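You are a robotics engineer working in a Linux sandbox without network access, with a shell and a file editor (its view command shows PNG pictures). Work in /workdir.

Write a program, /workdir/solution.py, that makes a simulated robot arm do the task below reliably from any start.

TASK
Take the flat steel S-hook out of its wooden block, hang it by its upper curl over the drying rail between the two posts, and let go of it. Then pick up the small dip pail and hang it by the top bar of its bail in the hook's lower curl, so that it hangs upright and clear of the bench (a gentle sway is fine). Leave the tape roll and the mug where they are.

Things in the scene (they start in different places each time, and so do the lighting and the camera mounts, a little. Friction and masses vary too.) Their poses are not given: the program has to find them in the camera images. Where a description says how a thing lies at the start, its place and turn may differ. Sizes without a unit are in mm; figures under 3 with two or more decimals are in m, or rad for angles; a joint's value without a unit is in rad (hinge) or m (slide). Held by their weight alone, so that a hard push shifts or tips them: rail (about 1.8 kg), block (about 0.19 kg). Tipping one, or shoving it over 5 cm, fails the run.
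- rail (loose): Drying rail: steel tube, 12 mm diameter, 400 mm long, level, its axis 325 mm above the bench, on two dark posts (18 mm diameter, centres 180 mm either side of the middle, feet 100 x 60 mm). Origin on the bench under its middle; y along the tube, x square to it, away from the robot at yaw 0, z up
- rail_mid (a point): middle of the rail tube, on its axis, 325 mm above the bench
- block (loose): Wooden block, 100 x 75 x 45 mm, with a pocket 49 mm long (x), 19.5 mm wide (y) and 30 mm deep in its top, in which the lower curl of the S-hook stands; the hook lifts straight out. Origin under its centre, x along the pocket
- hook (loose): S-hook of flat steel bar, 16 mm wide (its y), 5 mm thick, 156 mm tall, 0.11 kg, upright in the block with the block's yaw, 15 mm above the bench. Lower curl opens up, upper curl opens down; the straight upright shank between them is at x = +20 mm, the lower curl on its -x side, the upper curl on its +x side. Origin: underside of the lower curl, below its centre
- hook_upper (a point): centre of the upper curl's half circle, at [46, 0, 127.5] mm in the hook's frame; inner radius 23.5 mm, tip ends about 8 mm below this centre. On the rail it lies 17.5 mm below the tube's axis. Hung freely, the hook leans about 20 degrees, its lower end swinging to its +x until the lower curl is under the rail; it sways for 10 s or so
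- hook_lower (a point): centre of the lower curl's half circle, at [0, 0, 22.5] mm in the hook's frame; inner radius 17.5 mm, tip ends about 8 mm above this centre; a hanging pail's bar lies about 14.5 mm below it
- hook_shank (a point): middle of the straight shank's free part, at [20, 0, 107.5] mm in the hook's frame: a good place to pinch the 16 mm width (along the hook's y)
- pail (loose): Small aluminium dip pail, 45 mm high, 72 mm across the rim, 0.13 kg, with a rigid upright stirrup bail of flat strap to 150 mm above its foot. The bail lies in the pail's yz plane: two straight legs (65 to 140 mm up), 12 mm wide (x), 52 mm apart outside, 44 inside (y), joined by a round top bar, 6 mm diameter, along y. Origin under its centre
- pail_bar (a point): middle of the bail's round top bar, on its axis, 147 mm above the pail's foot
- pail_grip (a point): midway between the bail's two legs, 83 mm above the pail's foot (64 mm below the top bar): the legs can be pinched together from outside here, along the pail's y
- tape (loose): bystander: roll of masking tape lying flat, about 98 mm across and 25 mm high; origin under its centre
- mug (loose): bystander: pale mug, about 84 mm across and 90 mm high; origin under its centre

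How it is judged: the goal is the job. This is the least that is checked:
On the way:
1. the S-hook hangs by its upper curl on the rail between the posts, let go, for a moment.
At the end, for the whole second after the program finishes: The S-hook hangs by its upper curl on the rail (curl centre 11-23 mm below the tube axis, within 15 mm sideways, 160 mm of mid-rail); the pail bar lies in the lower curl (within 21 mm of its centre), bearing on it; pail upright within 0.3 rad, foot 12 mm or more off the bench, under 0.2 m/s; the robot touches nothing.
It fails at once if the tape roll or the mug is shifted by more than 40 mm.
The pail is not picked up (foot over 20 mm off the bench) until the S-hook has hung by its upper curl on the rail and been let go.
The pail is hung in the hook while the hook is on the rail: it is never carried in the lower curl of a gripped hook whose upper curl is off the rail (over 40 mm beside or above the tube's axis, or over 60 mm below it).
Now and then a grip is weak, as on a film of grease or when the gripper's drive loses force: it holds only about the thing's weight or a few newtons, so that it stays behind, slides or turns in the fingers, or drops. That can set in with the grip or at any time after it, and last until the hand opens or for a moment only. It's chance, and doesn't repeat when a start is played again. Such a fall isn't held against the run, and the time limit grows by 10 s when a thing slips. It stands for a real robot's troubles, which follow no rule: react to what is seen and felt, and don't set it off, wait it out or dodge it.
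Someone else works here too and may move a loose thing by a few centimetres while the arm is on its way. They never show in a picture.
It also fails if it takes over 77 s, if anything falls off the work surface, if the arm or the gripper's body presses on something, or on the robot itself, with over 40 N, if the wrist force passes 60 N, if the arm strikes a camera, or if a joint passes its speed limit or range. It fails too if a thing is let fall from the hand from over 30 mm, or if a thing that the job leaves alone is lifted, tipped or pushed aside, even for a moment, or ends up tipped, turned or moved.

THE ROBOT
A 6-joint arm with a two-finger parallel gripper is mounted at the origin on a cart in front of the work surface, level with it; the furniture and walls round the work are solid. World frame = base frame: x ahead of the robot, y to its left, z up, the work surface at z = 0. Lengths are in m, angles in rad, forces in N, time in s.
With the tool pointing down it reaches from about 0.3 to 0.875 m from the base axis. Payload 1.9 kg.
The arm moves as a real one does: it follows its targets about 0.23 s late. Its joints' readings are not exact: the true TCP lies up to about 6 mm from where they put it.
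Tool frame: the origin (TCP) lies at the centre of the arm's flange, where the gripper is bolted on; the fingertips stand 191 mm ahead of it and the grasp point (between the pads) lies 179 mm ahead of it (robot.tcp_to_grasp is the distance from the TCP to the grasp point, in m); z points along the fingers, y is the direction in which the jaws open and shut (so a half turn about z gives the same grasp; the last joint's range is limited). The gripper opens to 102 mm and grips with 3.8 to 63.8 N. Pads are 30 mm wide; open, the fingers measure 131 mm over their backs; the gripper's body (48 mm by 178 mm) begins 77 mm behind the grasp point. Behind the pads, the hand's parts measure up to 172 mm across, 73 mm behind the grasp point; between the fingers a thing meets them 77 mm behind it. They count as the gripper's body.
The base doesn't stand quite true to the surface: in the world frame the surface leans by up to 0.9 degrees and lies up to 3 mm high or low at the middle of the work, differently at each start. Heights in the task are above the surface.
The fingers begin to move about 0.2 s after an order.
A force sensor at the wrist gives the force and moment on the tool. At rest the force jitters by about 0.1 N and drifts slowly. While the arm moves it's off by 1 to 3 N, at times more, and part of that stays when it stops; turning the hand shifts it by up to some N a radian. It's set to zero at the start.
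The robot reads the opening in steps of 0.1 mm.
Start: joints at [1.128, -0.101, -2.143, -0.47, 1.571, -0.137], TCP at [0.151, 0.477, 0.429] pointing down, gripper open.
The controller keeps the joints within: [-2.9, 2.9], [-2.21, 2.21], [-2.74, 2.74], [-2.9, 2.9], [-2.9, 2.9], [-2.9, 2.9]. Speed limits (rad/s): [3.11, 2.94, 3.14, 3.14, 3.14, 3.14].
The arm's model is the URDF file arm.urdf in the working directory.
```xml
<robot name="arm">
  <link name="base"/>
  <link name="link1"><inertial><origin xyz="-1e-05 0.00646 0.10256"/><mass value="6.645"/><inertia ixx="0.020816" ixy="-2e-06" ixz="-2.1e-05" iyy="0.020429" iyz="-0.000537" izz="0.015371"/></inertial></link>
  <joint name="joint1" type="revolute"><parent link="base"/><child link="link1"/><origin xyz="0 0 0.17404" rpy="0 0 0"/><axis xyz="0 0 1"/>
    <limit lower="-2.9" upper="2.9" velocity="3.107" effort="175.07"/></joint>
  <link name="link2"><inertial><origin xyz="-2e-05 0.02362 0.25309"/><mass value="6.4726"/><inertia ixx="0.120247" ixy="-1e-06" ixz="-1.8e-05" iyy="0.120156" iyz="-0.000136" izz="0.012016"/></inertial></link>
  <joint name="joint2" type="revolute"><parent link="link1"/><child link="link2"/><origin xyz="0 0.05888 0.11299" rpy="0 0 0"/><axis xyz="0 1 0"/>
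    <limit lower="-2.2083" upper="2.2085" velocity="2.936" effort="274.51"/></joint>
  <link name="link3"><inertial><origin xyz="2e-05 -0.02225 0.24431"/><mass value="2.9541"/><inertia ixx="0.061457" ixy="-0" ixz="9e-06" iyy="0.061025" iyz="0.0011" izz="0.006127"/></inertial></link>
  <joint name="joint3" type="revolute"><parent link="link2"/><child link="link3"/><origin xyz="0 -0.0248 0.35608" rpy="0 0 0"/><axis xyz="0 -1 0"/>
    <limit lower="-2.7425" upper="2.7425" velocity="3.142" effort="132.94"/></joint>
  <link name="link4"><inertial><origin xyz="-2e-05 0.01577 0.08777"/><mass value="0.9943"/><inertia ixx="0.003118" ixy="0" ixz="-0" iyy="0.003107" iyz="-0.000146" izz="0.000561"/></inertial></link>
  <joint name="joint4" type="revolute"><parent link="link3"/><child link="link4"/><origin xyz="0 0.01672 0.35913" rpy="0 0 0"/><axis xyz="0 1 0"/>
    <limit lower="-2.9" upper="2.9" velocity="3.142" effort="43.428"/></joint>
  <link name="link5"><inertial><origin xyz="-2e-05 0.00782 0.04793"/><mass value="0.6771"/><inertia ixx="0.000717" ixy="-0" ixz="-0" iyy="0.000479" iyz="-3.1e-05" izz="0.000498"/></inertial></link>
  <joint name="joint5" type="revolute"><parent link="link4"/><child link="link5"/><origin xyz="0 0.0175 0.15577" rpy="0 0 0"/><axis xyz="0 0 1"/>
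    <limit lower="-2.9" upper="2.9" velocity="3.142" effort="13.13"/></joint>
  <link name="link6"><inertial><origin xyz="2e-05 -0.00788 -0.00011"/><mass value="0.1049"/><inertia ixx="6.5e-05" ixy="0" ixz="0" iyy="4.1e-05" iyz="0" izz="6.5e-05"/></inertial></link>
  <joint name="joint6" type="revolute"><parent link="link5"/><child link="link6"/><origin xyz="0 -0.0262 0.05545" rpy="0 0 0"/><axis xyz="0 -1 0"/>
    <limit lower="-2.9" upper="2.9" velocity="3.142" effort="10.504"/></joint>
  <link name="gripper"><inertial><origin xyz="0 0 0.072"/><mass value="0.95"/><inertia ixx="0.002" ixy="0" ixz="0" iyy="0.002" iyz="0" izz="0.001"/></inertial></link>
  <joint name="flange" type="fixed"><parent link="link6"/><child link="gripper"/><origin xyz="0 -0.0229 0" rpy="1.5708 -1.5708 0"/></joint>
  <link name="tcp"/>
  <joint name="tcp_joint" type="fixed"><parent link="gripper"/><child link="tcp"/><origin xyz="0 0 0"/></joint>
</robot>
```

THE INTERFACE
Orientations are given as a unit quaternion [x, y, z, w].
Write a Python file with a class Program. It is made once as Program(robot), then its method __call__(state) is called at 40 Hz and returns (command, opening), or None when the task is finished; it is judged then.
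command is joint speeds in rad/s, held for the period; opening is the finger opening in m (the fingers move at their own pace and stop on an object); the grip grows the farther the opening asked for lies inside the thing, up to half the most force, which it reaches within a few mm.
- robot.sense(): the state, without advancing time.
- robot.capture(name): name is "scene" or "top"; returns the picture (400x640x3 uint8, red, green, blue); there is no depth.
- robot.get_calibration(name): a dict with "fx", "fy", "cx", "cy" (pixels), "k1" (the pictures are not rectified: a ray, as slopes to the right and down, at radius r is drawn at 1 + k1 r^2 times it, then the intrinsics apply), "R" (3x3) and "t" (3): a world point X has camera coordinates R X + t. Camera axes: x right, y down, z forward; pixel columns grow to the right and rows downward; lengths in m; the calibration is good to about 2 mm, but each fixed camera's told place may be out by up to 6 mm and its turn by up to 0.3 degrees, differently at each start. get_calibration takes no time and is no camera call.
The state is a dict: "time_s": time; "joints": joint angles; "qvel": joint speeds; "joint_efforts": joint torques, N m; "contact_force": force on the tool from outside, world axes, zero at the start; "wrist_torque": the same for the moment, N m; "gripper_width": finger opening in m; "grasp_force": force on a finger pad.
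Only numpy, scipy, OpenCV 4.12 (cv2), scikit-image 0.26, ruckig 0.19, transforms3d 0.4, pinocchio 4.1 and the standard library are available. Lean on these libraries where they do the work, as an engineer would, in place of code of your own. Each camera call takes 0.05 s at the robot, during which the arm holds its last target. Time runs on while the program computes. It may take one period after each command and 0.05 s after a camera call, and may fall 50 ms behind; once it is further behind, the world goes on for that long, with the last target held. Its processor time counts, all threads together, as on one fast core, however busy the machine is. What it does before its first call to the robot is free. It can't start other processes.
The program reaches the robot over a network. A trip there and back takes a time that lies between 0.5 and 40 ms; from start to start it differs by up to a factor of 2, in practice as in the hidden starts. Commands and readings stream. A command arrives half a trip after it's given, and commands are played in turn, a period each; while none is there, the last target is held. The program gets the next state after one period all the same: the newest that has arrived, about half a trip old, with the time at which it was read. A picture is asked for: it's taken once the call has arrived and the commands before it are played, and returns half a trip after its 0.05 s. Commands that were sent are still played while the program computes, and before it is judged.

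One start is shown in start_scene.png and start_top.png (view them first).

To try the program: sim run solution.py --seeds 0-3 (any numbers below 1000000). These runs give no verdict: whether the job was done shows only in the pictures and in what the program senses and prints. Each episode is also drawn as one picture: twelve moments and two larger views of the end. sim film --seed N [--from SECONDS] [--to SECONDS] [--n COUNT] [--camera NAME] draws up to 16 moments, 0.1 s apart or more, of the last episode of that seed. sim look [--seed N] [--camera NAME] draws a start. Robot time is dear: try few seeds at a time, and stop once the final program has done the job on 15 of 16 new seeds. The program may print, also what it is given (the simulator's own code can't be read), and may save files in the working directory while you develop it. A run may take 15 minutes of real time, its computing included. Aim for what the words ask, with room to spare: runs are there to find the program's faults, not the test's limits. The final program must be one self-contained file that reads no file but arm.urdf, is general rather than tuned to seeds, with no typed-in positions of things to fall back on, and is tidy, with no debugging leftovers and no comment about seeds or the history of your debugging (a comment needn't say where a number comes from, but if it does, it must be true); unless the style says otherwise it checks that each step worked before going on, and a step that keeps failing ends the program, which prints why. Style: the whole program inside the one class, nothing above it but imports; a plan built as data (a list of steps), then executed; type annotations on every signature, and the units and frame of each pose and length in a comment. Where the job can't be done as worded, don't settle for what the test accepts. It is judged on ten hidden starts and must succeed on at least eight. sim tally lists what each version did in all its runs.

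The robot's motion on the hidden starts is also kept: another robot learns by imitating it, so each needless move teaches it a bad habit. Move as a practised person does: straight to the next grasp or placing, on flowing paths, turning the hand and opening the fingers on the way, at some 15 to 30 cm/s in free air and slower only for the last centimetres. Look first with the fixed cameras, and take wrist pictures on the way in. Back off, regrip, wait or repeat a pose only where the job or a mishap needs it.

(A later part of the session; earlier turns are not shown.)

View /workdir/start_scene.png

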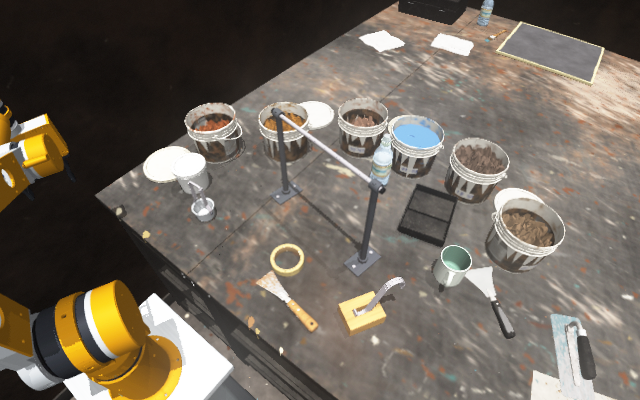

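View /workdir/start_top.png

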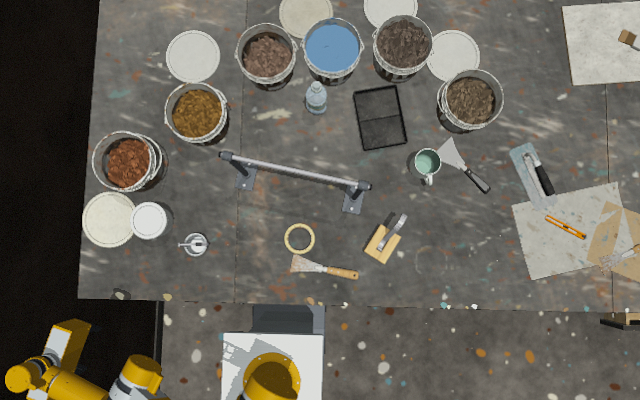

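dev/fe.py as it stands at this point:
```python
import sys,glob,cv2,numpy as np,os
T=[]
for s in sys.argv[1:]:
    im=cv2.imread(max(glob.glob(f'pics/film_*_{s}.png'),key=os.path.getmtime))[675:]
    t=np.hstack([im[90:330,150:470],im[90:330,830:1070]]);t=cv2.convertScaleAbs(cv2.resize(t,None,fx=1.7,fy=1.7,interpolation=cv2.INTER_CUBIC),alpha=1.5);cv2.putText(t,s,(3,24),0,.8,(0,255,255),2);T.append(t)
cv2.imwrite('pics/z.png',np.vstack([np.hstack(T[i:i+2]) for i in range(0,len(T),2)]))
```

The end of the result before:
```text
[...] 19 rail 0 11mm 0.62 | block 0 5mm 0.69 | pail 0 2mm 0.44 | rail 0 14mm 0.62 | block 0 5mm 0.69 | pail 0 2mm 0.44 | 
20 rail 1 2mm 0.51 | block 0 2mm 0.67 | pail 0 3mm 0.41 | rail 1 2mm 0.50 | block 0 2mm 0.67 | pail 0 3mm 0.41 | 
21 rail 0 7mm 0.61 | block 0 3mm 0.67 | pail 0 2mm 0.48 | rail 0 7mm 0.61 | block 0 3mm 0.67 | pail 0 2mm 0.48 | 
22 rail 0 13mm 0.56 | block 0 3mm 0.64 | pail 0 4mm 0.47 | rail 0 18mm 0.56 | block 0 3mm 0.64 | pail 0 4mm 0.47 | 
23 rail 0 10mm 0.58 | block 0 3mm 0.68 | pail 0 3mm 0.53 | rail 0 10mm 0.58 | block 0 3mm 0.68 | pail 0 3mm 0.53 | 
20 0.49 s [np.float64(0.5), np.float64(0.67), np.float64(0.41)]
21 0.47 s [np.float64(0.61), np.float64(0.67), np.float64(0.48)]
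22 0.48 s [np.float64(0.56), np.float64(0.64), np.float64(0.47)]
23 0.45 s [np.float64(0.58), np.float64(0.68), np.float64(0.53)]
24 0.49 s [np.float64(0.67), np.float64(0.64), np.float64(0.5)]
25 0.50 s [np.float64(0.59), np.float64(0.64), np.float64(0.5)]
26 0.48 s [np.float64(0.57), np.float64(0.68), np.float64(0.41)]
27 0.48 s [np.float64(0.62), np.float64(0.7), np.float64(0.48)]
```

```bash
cd /workdir; md5sum solution.py; awk 'length>120' solution.py; sim run solution.py --seeds 200-207 | grep -v -e printed: -e drawn | sed 's/(forces.*limit)//'; python dev/fe.py $(seq 200 207)
```

View /workdir/pics/z.png

```text
153a3d977c2ac25a3167ab9048f5ec30  solution.py
seed 200: ran (20.24 s, 0.75 s of it while the program computed)
  peaks : {'wrist_N': 8.03, 'joint_speed': 0.45}
    The hook hangs on the rail and the pail hangs in the hook.
seed 201: ran (21.32 s, 0.63 s of it while the program computed)
  peaks : {'wrist_N': 8.75, 'joint_speed': 0.45}
    The hook hangs on the rail and the pail hangs in the hook.
seed 202: ran (20.12 s, 0.53 s of it while the program computed)
  peaks : {'wrist_N': 8.61, 'joint_speed': 0.45}
    The hook hangs on the rail and the pail hangs in the hook.
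seed 203: ran (20.2 s, 0.53 s of it while the program computed)
  peaks : {'wrist_N': 7.99, 'joint_speed': 0.44}; upsets: ['rail was moved 23 mm at 14.9 s']
    The hook hangs on the rail and the pail hangs in the hook.
seed 204: ran (19.87 s, 0.45 s of it while the program computed)
  peaks : {'wrist_N': 8.1, 'joint_speed': 0.45}
    The hook hangs on the rail and the pail hangs in the hook.
seed 205: ran (19.93 s, 0.51 s of it while the program computed)
  peaks : {'wrist_N': 8.51, 'joint_speed': 0.44}; upsets: ['rail was moved 21 mm at 14.5 s']
    The hook hangs on the rail and the pail hangs in the hook.
seed 206: ran (22.96 s, 0.68 s of it while the program computed)
  peaks : {'wrist_N': 9.24, 'joint_speed': 0.44}; upsets: ['rail was moved 22 mm at 15.6 s']
    17.2 s: could not hang the pail: it touched 13 mm from its seat
    The hook hangs on the rail and the pail hangs in the hook.
seed 207: ran (20.4 s, 0.45 s of it while the program computed)
  peaks : {'wrist_N': 7.94, 'joint_speed': 0.44}; upsets: ['rail was moved 16 mm at 4.2 s']
    The hook hangs on the rail and the pail hangs in the hook.
8 run
```

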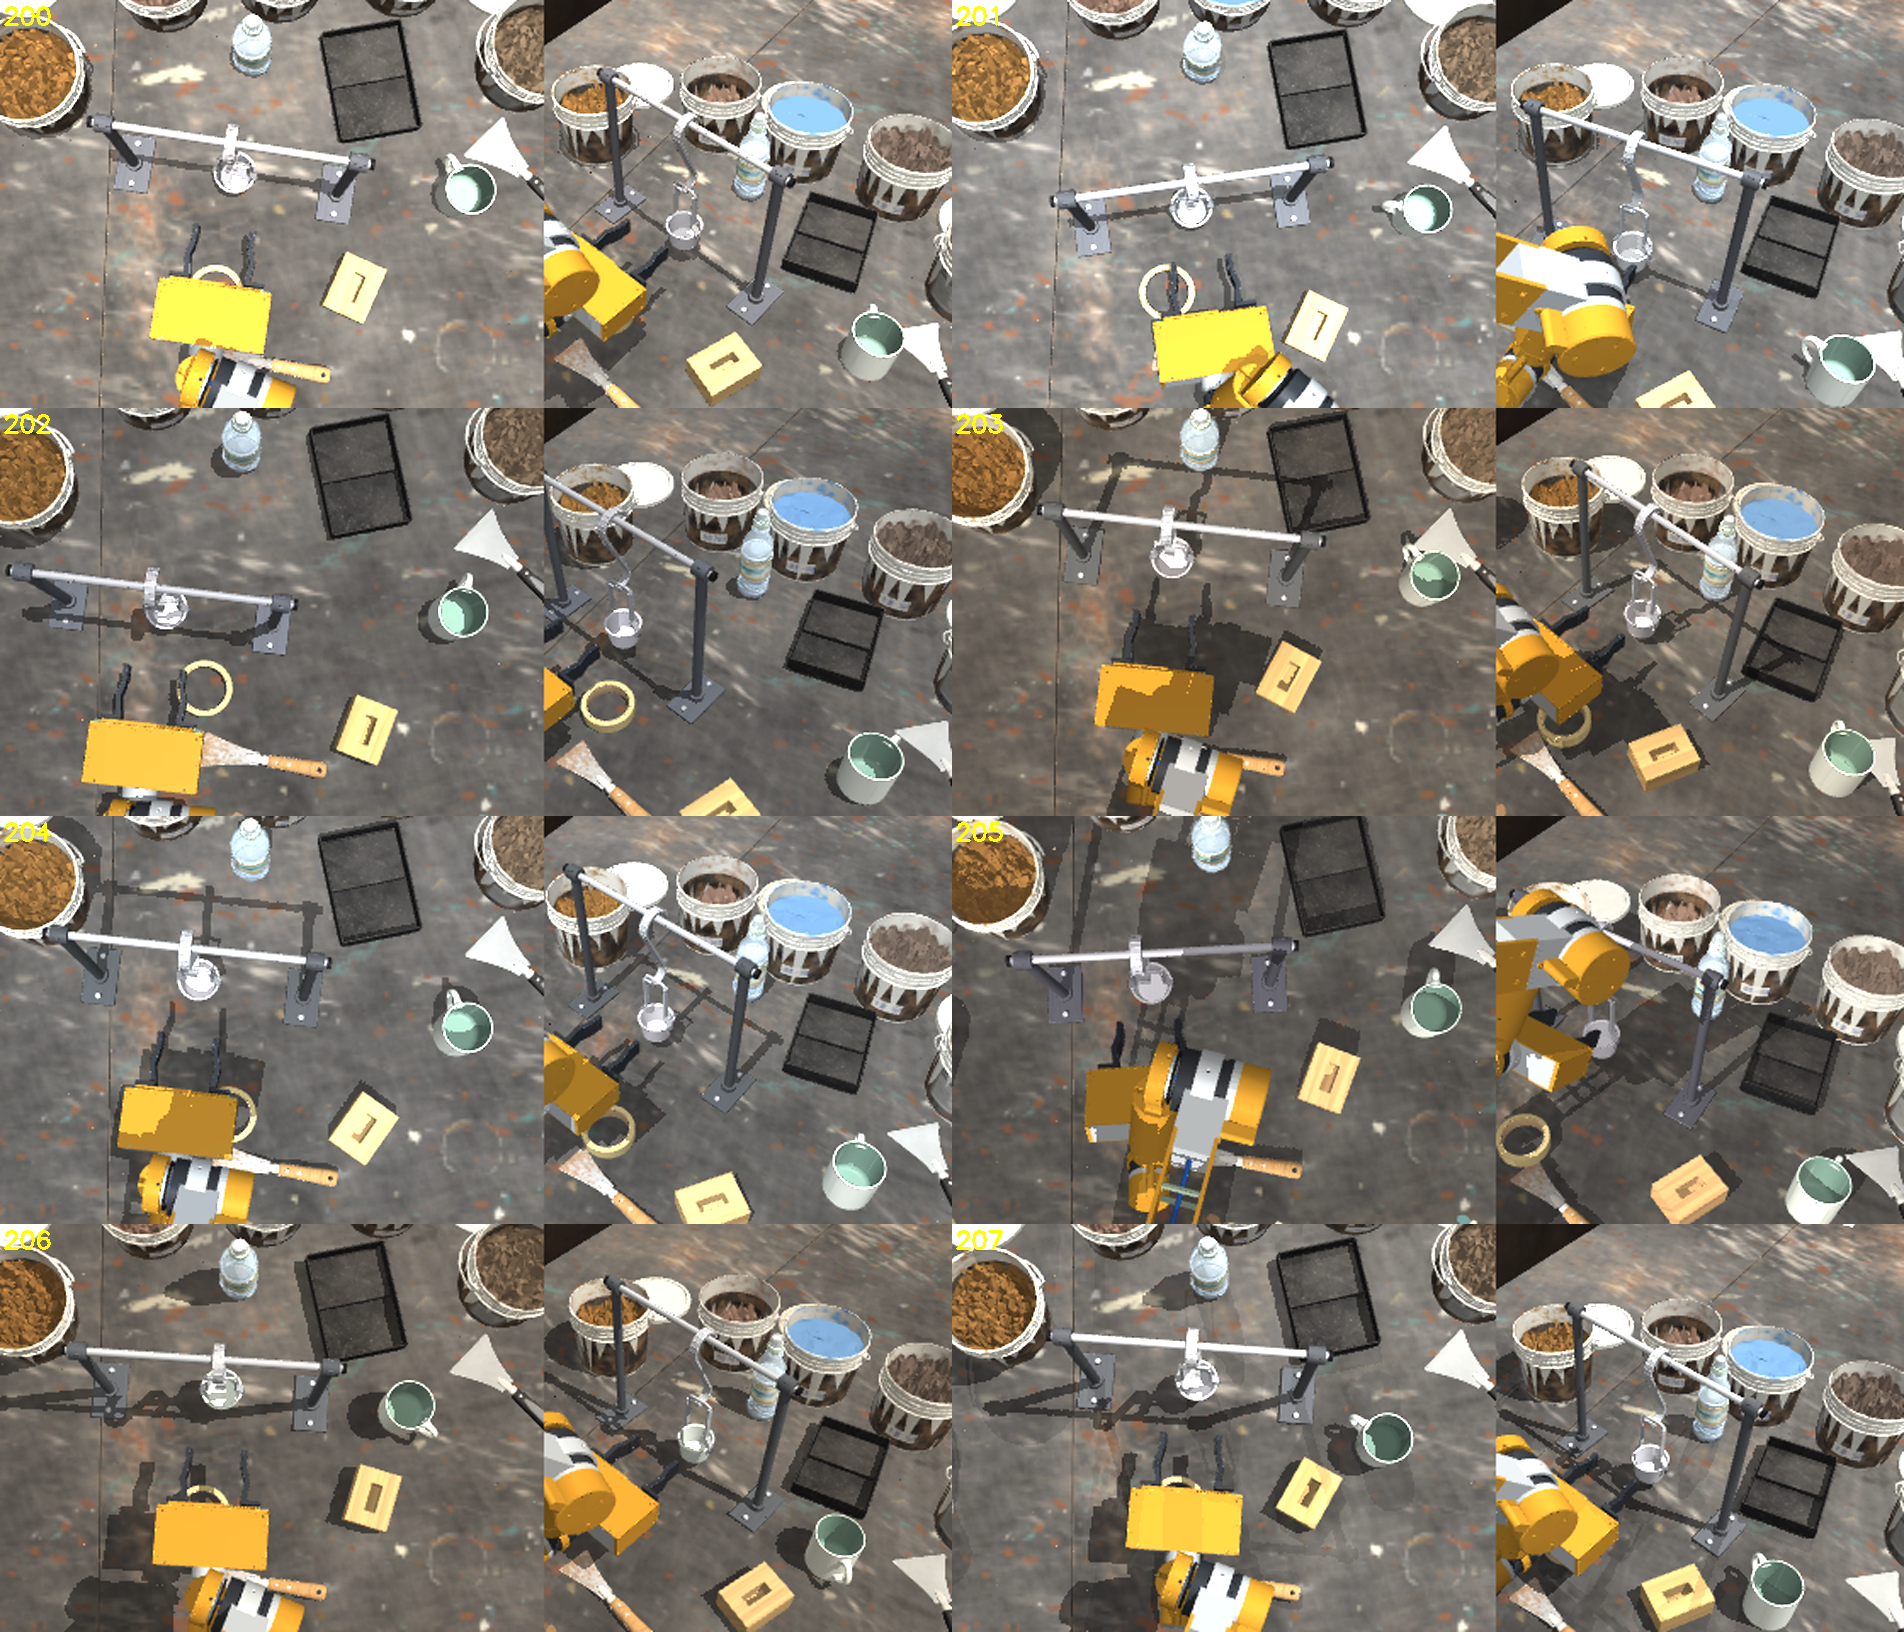

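```bash
cd /workdir; sim run solution.py --seeds 208-215 | grep -v -e printed: -e drawn | sed 's/(forces.*limit)//'; python dev/fe.py $(seq 208 215)
```

View /workdir/pics/z.png

```text
seed 208: ran (20.09 s, 0.55 s of it while the program computed)
  peaks : {'wrist_N': 7.68, 'joint_speed': 0.44}
    The hook hangs on the rail and the pail hangs in the hook.
seed 209: ran (19.87 s, 0.46 s of it while the program computed)
  peaks : {'wrist_N': 7.79, 'joint_speed': 0.44}
    The hook hangs on the rail and the pail hangs in the hook.
seed 210: ran (20.57 s, 0.54 s of it while the program computed)
  peaks : {'wrist_N': 9.78, 'joint_speed': 0.43}; upsets: ['rail was moved 23 mm at 15.2 s']
    The hook hangs on the rail and the pail hangs in the hook.
seed 211: ran (20.54 s, 0.52 s of it while the program computed)
  peaks : {'wrist_N': 8.96, 'joint_speed': 0.44}; upsets: ['rail was moved 22 mm at 15.1 s']
    The hook hangs on the rail and the pail hangs in the hook.
seed 212: ran (20.74 s, 0.52 s of it while the program computed)
  peaks : {'wrist_N': 10.14, 'joint_speed': 0.45}
    The hook hangs on the rail and the pail hangs in the hook.
seed 213: ran (19.88 s, 0.49 s of it while the program computed)
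  peaks : {'wrist_N': 9.07, 'joint_speed': 0.44}
    The hook hangs on the rail and the pail hangs in the hook.
seed 214: ran (19.89 s, 0.47 s of it while the program computed)
  peaks : {'wrist_N': 8.41, 'joint_speed': 0.43}; upsets: ['rail was moved 24 mm at 14.3 s']
    The hook hangs on the rail and the pail hangs in the hook.
seed 215: ran (20.34 s, 0.64 s of it while the program computed)
  peaks : {'wrist_N': 5.94, 'joint_speed': 0.44}; upsets: ['rail was moved 25 mm at 9.4 s']
    The hook hangs on the rail and the pail hangs in the hook.
8 run
```

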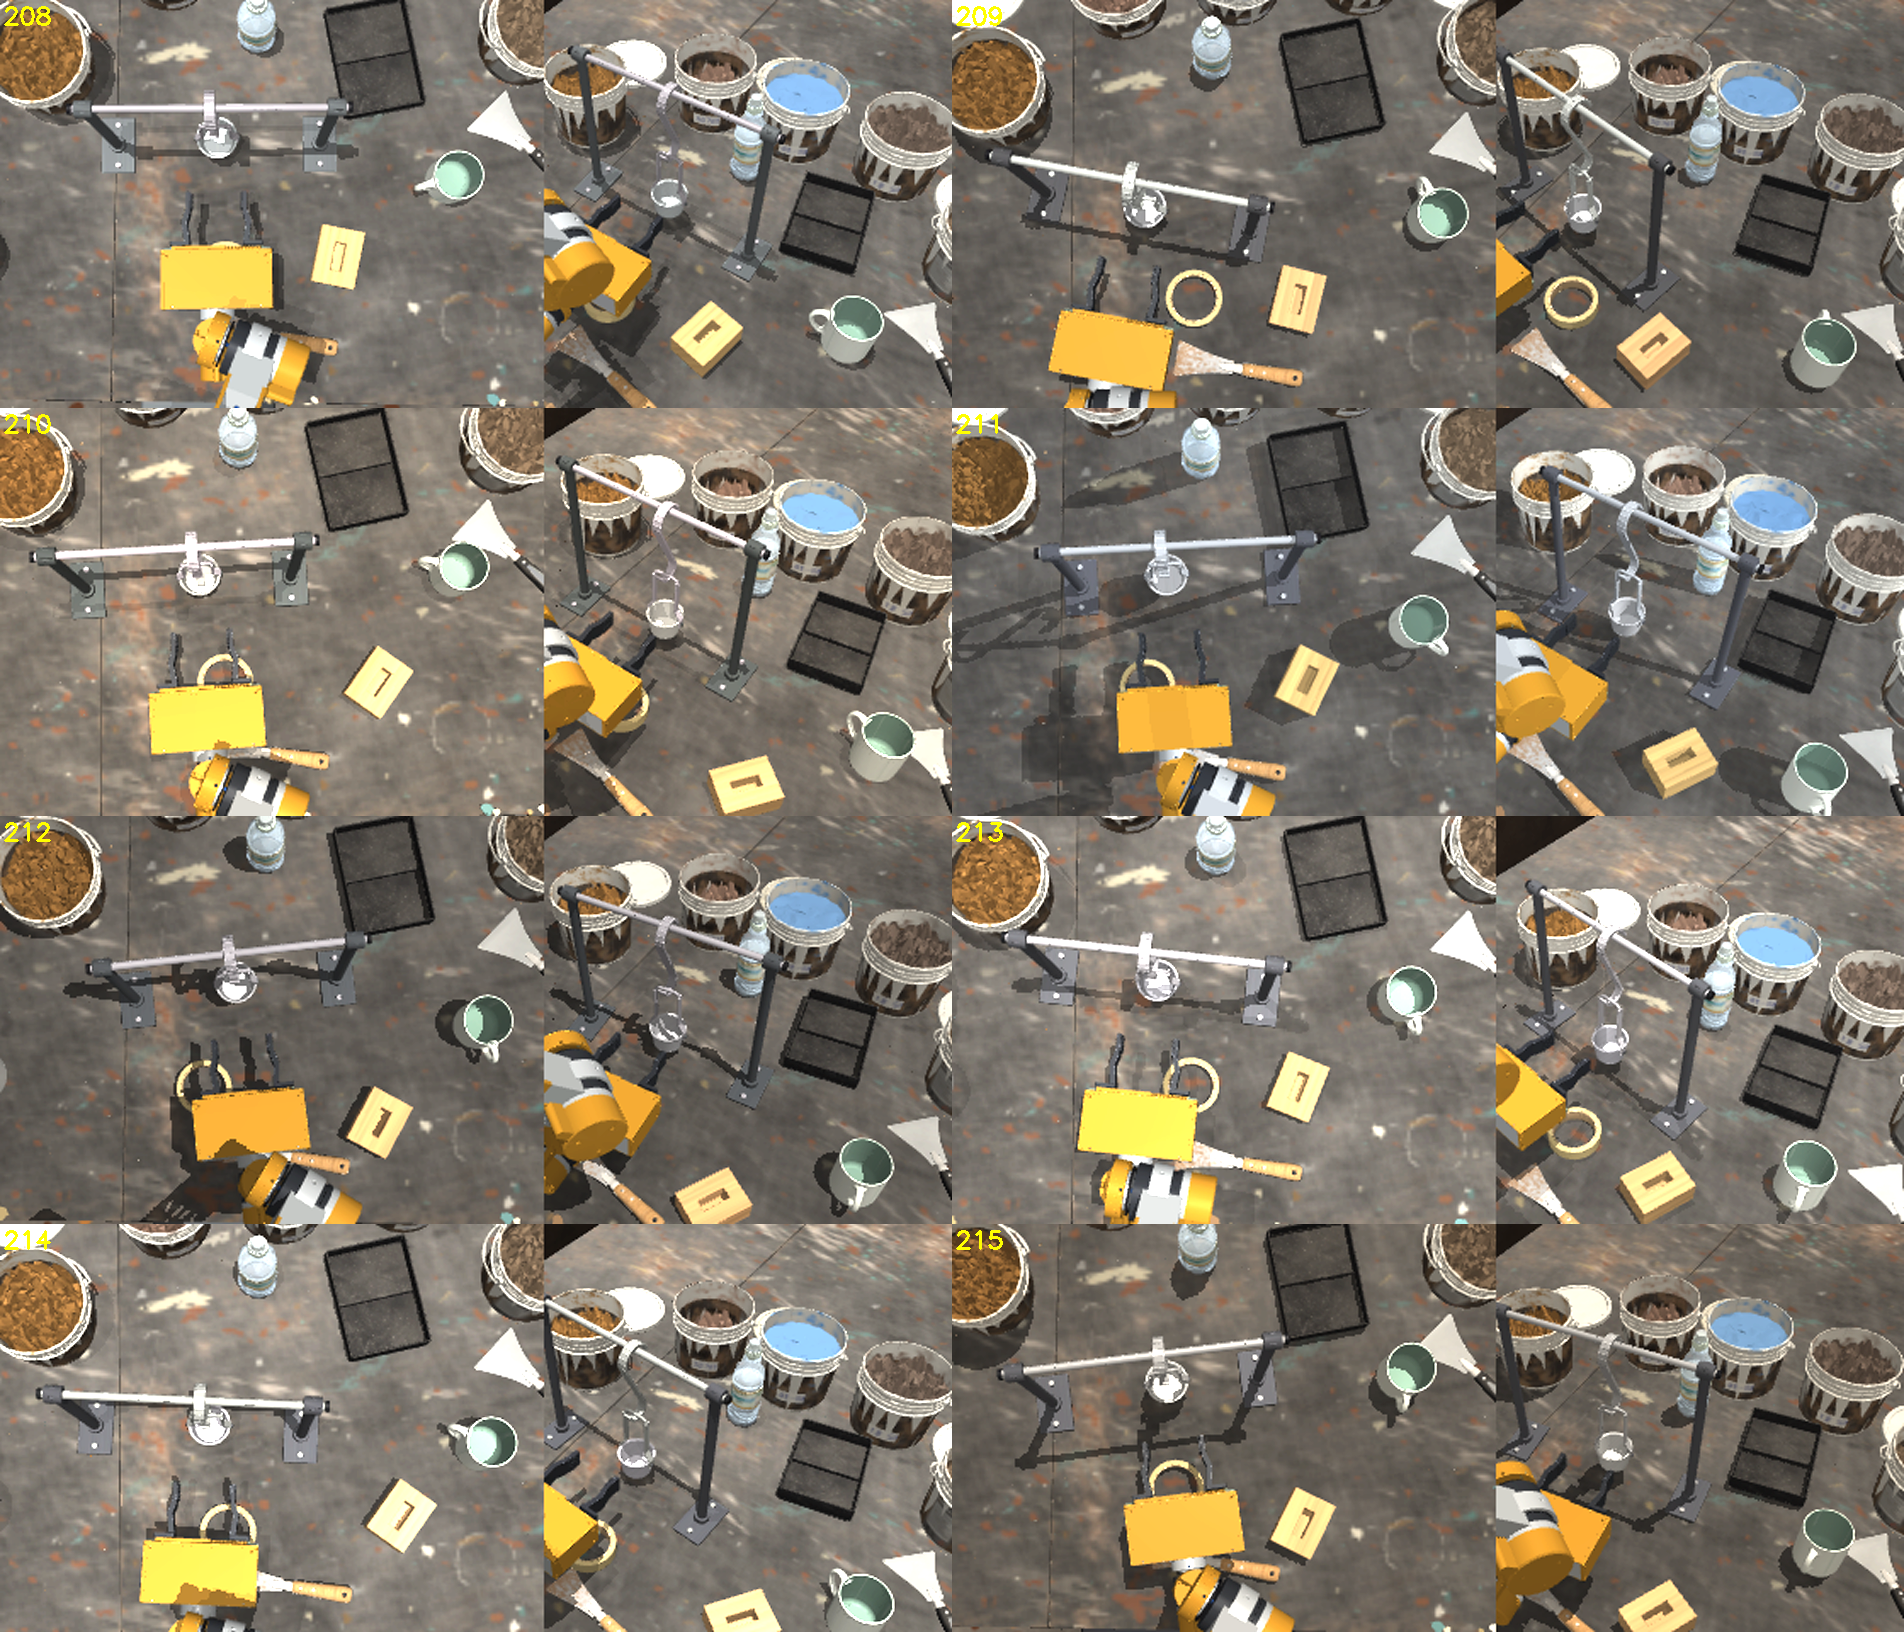

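```bash
cd /workdir && md5sum solution.py && wc -l solution.py && python -m py_compile solution.py && sim tally 2>&1 | tail -60
```

```bash
cd /workdir && grep -n -i -E "seed|debug|_note|open\(|imwrite|np\.save" solution.py; sed -n 1,110p solution.py
```

```text
153a3d977c2ac25a3167ab9048f5ec30  solution.py
928 solution.py
versions 1-10: 64 runs
version 11, dev/t3.py: 1 runs, on seeds 22; peak wrist force 17 N, highest fall 50 mm, largest shift of a thing to be left alone 1 mm
version 12, dev/t4.py: 1 runs, on seeds 25; peak wrist force 37 N, highest fall 38 mm, largest shift of a thing to be left alone 0 mm
version 13, dev/v1l.py: 1 runs, on seeds 24; peak wrist force 10 N, highest fall 0 mm, largest shift of a thing to be left alone 1 mm
version 14, dev/t1.py: 1 runs, on seeds 15; peak wrist force 8 N, highest fall 0 mm, largest shift of a thing to be left alone 1 mm
version 15, dev/t3.py: 1 runs, on seeds 22; peak wrist force 7 N, highest fall 15 mm, largest shift of a thing to be left alone 1 mm
version 16, dev/t4.py: 1 runs, on seeds 25; peak wrist force 8 N, highest fall 21 mm, largest shift of a thing to be left alone 1 mm
version 17, dev/v1l.py: 2 runs, on seeds 16,24; peak wrist force 10 N, highest fall 0 mm, largest shift of a thing to be left alone 1 mm
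version 18, dev/t3.py: 1 runs, on seeds 22; peak wrist force 9 N, highest fall 45 mm, largest shift of a thing to be left alone 1 mm
version 19, dev/t4.py: 1 runs, on seeds 26; peak wrist force 2 N, highest fall 19 mm, largest shift of a thing to be left alone 1 mm
version 20, dev/t4.py: 1 runs, on seeds 26; peak wrist force 7 N, highest fall 14 mm, largest shift of a thing to be left alone 1 mm
version 21, solution.py: 8 runs, on seeds 100-107; peak wrist force 10 N, highest fall 0 mm, largest shift of a thing to be left alone 1 mm
version 22, solution.py as it stands: 16 runs, on seeds 200-215; peak wrist force 10 N, highest fall 0 mm, largest shift of a thing to be left alone 1 mm
```

```text
from collections import deque
from collections.abc import Callable, Generator, Iterator
from types import SimpleNamespace
from typing import Any

import cv2
import numpy as np
import pinocchio as pin
from scipy.interpolate import BPoly


class Program:
    """Hangs the S-hook on the rail, then the pail in the hook.

    Lengths are in m and angles in rad unless marked otherwise. Poses are pin.SE3. The world frame
    is the robot's base frame; a thing's frame is the one in the task's description; the hand's
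    frame is the tool frame moved to the grasp point. The hand's tilt is the angle of its fingers
    from straight down. Steps are generators that yield once per control period.
    """

    class Setback(Exception):
        """A step did not work; the message says why."""

    DT = 0.025                                       # s, control period
    TRIES = 4                                        # failures of one step that end the program
    PICTURE_AGE = 0.06                               # s, age of a picture when the call returns
    FREE_SPEED, NEAR_SPEED = 0.28, 0.13              # m/s, in free air and close to a thing
    FINE_SPEED, TOUCH_SPEED = 0.07, 0.018            # m/s, last centimetres and feeling for contact
    TURN_SPEED, SWING_SPEED = 0.9, 1.4               # rad/s, of the hand and of any joint
    FIRM_GRIP = 22.0                                 # N on a pad; less counts as a weak grip
    HARD_PUSH = 25.0                                 # N at the wrist; more stops the step
    UNLOADED = 0.14                                  # N m at the wrist, from 0.8 N up at the pads

    TUBE = np.array([0.0, 0.0, 0.325])               # m, rail's frame: middle of the tube
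    LOWER_CURL = np.array([0.0, 0.0, 0.0225])        # m, hook's frame: centre of the lower curl
    UPPER_CURL = np.array([0.046, 0.0, 0.1275])      # m, hook's frame: centre of the upper curl
    POCKET_PITCH = 0.35                              # rad about the hook's y, resting in the pocket

    # Standard deviations of three shifts (m) and three turns (rad), each in its own frame.
    CAMERA_SPREAD = np.array([0.0035] * 3 + [0.003] * 3)
    STANDING_SPREAD = np.array([0.01, 0.01, 0.002, 0.007, 0.007, 0.2])

    # How each thing is handled.
    #   grip, catch          m, thing's frame: where the pads go, and the point by which it hangs
    #   width, gape, slack   m between the pads: gripping it, approaching it, letting go of it
    #   descent, pitch       rad: slope of the approach, and how it hangs (about its y)
    #   lift, retreat        m: straight up after gripping, and back along the fingers after letting go
    #   rest                 m, world z: its catch over the centre of what it hangs on
    #   over                 m, world z: how far above its seat it passes the curl's tip
    HOOK = SimpleNamespace(name="hook", grip=np.array([0.021, 0.0, 0.080]), catch=UPPER_CURL,
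                           width=0.016, gape=0.07, slack=0.05, descent=0.6, pitch=-0.41,
                           lift=0.055, retreat=0.035, rest=-0.0175, over=0.034)
    PAIL = SimpleNamespace(name="pail", grip=np.array([0.0, 0.0, 0.089]), catch=np.array([0.0, 0.0, 0.147]),
                           width=0.052, gape=0.09, slack=0.08, descent=1.1, pitch=0.0,
                           lift=0.045, retreat=0.11, rest=-0.0145, over=0.035)

    def __init__(self, robot: Any) -> None:
        cv2.setNumThreads(1)
        self.robot = robot
        self.model = pin.buildModelFromUrdf("arm.urdf")
        self.data = self.model.createData()
        self.shapes = self._make_shapes()

        self.cameras: dict[str, SimpleNamespace] = {}
        self.first_views: dict[str, SimpleNamespace] = {}
        self.first_match: dict[str, float] = {}
        self.last_match: dict[str, float] = {}
        self.poses: dict[str, pin.SE3] = {}          # m, world: the standing things as last seen
        self.hook_place = 0.0                        # m along the rail's y: where the hook hangs
        self.stirred = False                         # whether the latest look found something moved
        self.hand_error = pin.SE3.Identity()         # m: the seen hand, in the frame the joints give it
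        self.held = pin.SE3.Identity()               # m: the gripped thing, in that same frame
        self.goal = pin.SE3.Identity()               # m, world: where the hand is making for

        self.state = robot.sense()
        self.target = np.array(self.state["joints"])             # rad, as commanded so far
        self.path: deque[np.ndarray] = deque()                   # rad, one entry per period to come
        self.window = np.hanning(20)[1:-1] / np.hanning(20).sum()
        self.recent = deque([self.target] * len(self.window), len(self.window))
        self.opening = float(self.state["gripper_width"])        # m
        self.moments: deque[float] = deque(maxlen=20)            # N m about the hand's y, newest last
        self.weak_time = 0.0                                     # s that the grip has felt weak

        # Name, action, the thing it concerns, and the step to go back to if it fails empty-handed.
        self.plan = [
            ("find the things", self._find_things, (), "find the things"),
            ("take the hook", self._take, (self.HOOK,), "take the hook"),
            ("hang the hook", self._hang, (self.HOOK,), "take the hook"),
            ("take the pail", self._take, (self.PAIL,), "take the pail"),
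            ("hang the pail", self._hang, (self.PAIL,), "take the pail"),
            ("confirm the pail hangs", self._confirm, (self.PAIL,), "take the pail"),
        ]
        self.retrying = False
        self.run = self._execute()

    def __call__(self, state: dict) -> tuple[np.ndarray, float] | None:
        """Advance the plan, and follow its path through a smoothing window."""
        self.state = state
        self.moments.append(self._hand(state["joints"]).rotation[:, 1] @ state["wrist_torque"])
        self.weak_time = self.weak_time + self.DT if state["grasp_force"] < self.FIRM_GRIP else 0.0
        if next(self.run, True):
            return None
        self.recent.append(self.path.popleft() if self.path else self.recent[-1])
        speeds = np.clip((self.window @ np.array(self.recent) - self.target) / self.DT, -2.5, 2.5)
        self.target = self.target + speeds * self.DT
        return speeds, self.opening

    # ------------------------------------------------------------------ the plan's steps

    def _execute(self) -> Iterator[None]:
```

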